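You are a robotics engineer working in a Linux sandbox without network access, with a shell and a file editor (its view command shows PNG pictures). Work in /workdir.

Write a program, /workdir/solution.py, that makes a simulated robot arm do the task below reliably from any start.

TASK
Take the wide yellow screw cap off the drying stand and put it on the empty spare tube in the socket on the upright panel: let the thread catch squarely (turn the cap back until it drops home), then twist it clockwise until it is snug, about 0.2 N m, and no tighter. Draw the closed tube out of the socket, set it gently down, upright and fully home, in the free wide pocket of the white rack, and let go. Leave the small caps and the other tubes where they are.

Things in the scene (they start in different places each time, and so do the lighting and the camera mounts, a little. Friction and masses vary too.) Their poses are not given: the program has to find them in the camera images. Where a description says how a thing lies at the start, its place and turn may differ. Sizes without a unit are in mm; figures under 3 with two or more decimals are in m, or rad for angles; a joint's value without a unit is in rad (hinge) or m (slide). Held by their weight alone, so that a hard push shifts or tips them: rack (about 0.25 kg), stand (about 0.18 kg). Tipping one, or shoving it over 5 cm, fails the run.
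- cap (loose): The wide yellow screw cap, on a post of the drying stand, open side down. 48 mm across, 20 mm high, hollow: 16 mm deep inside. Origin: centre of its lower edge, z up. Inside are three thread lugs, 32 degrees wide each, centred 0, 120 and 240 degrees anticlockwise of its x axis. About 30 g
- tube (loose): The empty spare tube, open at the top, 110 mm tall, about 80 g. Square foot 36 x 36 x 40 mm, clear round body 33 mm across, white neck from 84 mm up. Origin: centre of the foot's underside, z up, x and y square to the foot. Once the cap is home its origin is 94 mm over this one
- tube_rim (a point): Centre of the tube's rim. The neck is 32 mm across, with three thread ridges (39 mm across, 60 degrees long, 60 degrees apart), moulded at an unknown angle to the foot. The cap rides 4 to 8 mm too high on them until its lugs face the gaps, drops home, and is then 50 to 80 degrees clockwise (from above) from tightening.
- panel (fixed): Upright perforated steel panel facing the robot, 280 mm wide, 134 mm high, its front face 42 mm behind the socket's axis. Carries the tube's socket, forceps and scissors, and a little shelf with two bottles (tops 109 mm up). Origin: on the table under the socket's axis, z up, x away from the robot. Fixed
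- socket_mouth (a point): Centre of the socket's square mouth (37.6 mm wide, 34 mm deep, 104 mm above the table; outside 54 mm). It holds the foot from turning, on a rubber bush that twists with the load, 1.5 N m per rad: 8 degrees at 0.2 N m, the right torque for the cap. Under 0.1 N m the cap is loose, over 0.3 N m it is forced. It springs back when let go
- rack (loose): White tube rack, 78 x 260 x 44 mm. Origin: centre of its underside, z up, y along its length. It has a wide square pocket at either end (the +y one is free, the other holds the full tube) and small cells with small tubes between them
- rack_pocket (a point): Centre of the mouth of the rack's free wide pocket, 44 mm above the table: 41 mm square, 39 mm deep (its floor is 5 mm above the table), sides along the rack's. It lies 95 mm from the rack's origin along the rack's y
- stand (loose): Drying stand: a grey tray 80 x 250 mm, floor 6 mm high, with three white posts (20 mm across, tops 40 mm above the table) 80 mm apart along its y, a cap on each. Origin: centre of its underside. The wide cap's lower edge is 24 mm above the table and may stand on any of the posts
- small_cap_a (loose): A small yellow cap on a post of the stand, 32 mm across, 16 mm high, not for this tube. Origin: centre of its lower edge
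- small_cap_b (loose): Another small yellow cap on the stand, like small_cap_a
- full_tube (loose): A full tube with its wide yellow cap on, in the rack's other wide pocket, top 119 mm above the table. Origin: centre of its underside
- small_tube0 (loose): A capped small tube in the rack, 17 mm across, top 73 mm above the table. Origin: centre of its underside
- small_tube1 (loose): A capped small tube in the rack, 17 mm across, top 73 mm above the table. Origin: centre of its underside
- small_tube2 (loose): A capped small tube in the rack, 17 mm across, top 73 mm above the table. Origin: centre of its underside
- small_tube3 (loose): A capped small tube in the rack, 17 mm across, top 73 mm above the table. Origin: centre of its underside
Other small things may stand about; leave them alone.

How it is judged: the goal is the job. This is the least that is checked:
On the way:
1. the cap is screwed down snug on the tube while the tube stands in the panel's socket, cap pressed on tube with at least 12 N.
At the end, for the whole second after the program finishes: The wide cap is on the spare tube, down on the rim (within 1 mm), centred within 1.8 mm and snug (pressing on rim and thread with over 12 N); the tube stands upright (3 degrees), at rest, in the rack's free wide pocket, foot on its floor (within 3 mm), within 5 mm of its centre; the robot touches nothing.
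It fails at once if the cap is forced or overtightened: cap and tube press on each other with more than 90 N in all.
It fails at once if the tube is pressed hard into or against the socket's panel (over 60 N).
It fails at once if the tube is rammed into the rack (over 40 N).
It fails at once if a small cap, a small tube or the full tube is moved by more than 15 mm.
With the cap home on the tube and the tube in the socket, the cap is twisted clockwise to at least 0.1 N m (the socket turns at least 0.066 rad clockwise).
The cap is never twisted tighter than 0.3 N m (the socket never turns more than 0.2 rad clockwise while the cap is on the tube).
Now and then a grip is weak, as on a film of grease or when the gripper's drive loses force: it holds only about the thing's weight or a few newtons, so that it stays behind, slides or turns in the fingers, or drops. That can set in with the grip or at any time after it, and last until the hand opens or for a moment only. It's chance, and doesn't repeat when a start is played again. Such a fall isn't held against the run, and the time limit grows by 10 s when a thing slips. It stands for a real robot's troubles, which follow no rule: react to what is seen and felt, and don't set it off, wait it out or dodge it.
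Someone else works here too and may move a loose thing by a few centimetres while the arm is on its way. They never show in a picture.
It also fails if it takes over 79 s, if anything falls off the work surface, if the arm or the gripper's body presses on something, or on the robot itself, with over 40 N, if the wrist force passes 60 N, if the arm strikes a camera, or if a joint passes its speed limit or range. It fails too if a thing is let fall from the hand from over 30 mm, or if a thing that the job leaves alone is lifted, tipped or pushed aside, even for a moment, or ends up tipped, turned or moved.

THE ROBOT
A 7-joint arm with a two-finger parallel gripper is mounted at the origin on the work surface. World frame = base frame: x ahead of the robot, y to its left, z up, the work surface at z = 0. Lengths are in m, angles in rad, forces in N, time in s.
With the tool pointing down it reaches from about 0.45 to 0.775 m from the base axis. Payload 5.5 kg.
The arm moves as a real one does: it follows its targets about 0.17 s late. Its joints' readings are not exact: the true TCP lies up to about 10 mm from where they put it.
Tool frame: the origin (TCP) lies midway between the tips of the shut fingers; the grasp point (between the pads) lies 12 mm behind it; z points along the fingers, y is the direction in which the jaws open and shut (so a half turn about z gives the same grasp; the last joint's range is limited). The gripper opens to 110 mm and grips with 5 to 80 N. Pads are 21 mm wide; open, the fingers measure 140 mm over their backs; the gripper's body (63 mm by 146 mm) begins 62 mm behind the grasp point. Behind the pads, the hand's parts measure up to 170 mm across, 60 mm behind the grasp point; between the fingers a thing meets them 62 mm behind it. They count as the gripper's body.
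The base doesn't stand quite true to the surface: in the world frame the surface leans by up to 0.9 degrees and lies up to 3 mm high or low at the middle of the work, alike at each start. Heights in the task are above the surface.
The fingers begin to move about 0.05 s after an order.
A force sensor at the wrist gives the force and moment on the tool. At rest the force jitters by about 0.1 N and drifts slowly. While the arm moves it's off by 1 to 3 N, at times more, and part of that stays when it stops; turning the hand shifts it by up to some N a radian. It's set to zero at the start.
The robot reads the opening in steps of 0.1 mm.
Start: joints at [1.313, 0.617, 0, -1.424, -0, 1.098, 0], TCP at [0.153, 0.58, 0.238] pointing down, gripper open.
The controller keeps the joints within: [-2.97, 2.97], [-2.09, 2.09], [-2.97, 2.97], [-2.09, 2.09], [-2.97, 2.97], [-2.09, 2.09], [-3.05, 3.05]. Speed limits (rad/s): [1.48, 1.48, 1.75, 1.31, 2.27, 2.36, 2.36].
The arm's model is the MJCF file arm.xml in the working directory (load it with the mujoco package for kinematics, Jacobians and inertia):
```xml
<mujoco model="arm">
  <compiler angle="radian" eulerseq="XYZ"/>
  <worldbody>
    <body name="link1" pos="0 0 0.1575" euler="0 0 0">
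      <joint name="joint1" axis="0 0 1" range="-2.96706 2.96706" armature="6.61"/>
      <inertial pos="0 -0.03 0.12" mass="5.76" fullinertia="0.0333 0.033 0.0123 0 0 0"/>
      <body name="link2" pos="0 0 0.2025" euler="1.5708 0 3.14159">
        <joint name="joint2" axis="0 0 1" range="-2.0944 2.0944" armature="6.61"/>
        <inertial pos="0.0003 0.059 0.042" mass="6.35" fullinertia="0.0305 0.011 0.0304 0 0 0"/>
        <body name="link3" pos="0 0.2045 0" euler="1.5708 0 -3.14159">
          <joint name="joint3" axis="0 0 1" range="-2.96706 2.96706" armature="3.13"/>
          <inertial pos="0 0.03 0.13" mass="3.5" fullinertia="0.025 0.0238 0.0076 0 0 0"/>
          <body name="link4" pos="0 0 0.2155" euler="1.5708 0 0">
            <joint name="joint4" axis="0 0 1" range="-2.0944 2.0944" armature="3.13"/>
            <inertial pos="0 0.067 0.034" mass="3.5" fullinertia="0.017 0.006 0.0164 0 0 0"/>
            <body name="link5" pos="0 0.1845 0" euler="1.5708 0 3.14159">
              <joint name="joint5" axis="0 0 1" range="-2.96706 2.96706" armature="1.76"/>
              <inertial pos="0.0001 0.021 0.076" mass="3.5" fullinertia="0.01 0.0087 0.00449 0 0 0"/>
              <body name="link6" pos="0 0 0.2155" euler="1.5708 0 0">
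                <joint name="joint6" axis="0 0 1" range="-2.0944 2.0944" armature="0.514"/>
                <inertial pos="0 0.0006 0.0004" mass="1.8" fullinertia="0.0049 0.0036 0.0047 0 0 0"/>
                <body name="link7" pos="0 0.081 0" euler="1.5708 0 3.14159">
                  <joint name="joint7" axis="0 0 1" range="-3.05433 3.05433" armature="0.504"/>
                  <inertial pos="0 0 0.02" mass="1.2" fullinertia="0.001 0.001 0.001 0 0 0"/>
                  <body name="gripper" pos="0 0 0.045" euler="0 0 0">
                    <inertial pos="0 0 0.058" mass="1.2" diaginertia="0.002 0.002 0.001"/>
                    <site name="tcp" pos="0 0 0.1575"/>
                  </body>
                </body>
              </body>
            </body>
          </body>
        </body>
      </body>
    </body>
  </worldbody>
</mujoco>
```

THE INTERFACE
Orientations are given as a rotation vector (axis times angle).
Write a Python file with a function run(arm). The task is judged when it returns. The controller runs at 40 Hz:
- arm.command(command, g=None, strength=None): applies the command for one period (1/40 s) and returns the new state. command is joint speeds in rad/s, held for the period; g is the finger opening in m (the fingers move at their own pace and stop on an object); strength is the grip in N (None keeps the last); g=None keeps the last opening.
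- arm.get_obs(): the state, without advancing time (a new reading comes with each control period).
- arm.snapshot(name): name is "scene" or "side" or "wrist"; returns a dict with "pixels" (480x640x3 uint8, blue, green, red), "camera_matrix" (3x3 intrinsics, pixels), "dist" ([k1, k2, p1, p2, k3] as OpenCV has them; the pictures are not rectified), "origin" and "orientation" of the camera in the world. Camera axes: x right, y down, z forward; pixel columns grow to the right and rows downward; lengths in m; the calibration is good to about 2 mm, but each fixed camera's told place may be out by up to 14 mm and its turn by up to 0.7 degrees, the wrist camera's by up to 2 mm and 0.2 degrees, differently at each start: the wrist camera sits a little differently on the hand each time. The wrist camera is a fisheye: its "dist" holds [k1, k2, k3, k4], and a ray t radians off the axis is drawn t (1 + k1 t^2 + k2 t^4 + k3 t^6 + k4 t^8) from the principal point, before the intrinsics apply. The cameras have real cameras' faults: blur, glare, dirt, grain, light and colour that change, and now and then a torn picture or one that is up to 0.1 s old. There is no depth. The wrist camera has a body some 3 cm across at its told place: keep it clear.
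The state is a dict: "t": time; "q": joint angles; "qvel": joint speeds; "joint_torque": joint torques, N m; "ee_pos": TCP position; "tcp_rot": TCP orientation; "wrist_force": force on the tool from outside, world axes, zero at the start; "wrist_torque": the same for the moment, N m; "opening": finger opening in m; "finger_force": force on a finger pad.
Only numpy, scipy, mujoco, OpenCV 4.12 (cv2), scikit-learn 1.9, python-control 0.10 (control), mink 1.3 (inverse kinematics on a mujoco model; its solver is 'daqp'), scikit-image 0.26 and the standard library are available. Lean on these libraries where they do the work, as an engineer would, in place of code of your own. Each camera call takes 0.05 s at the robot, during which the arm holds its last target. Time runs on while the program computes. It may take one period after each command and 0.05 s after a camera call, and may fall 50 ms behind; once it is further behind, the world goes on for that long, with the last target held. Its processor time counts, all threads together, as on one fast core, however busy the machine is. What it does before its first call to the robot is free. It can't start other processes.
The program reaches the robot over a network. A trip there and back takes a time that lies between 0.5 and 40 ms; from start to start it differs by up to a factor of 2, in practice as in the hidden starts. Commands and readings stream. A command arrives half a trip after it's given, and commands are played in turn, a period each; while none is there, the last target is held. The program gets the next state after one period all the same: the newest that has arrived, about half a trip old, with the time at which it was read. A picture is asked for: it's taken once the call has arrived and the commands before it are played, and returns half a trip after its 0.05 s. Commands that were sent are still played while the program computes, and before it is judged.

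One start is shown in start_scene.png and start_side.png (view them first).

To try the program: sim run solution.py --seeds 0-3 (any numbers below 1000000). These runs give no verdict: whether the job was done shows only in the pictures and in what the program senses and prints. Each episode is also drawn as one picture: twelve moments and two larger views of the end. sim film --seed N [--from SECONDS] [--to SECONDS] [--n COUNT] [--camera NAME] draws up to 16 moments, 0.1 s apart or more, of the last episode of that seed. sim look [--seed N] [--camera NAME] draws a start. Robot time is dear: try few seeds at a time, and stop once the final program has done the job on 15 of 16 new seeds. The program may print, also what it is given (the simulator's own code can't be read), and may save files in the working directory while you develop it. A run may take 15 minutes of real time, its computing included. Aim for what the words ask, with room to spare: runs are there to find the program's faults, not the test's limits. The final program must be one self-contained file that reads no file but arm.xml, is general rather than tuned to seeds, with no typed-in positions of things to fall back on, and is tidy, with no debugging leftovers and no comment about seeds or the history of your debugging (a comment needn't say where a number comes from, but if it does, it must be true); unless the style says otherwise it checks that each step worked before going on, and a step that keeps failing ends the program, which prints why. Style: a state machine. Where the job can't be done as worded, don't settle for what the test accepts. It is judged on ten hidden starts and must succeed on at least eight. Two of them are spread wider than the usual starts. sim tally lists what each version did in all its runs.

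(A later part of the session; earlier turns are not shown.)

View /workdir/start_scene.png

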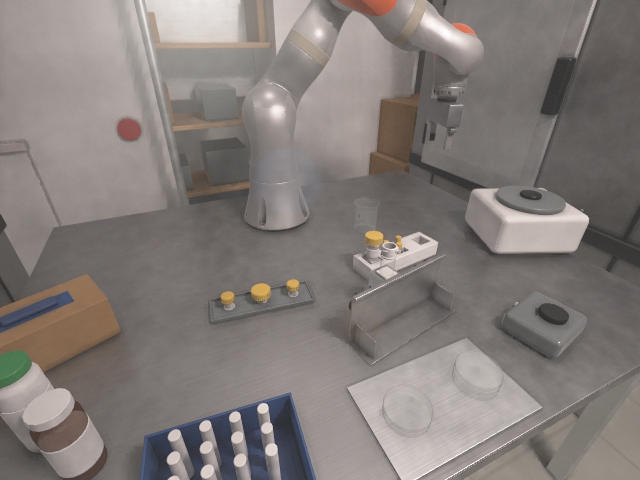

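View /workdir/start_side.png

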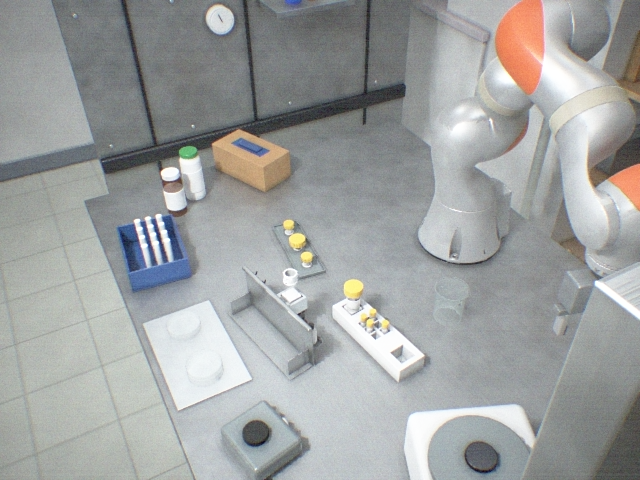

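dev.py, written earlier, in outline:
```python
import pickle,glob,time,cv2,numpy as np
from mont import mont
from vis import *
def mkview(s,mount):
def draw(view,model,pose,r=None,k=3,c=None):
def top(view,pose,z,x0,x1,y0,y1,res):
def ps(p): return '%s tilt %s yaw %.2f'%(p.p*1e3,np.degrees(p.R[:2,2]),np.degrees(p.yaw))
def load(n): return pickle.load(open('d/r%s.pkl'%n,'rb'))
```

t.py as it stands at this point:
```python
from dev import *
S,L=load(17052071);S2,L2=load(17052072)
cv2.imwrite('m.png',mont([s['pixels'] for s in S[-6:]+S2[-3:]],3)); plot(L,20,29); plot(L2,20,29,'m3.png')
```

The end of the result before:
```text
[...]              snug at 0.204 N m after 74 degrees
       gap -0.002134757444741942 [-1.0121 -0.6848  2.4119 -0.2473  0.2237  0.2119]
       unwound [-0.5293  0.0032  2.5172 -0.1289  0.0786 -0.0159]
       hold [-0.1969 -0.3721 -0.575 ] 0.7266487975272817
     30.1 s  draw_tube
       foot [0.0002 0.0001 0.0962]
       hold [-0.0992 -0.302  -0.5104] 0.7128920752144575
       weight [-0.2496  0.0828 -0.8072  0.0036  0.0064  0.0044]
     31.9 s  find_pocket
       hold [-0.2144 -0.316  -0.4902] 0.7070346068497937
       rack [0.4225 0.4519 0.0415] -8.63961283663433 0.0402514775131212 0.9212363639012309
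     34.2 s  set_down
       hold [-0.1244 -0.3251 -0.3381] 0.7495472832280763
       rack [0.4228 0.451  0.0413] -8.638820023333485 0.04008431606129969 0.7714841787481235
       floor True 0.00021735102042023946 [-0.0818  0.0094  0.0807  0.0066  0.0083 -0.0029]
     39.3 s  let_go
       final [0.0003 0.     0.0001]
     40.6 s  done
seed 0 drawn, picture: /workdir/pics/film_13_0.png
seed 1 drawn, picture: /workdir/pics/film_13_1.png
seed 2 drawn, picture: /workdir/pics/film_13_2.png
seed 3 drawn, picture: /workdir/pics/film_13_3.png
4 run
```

View /workdir/pics/film_13_0.png

```bash
cd /workdir; cat > t.py <<'E'
from dev import *
S,L=load(17323772);S2,L2=load(17323770)
cv2.imwrite('m.png',mont([s['pixels'] for s in S[-4:]+S2[-4:]+S[7:8]],3)); plot(L,16,37)
E
python t.py
```

View /workdir/m.png

View /workdir/m2.png

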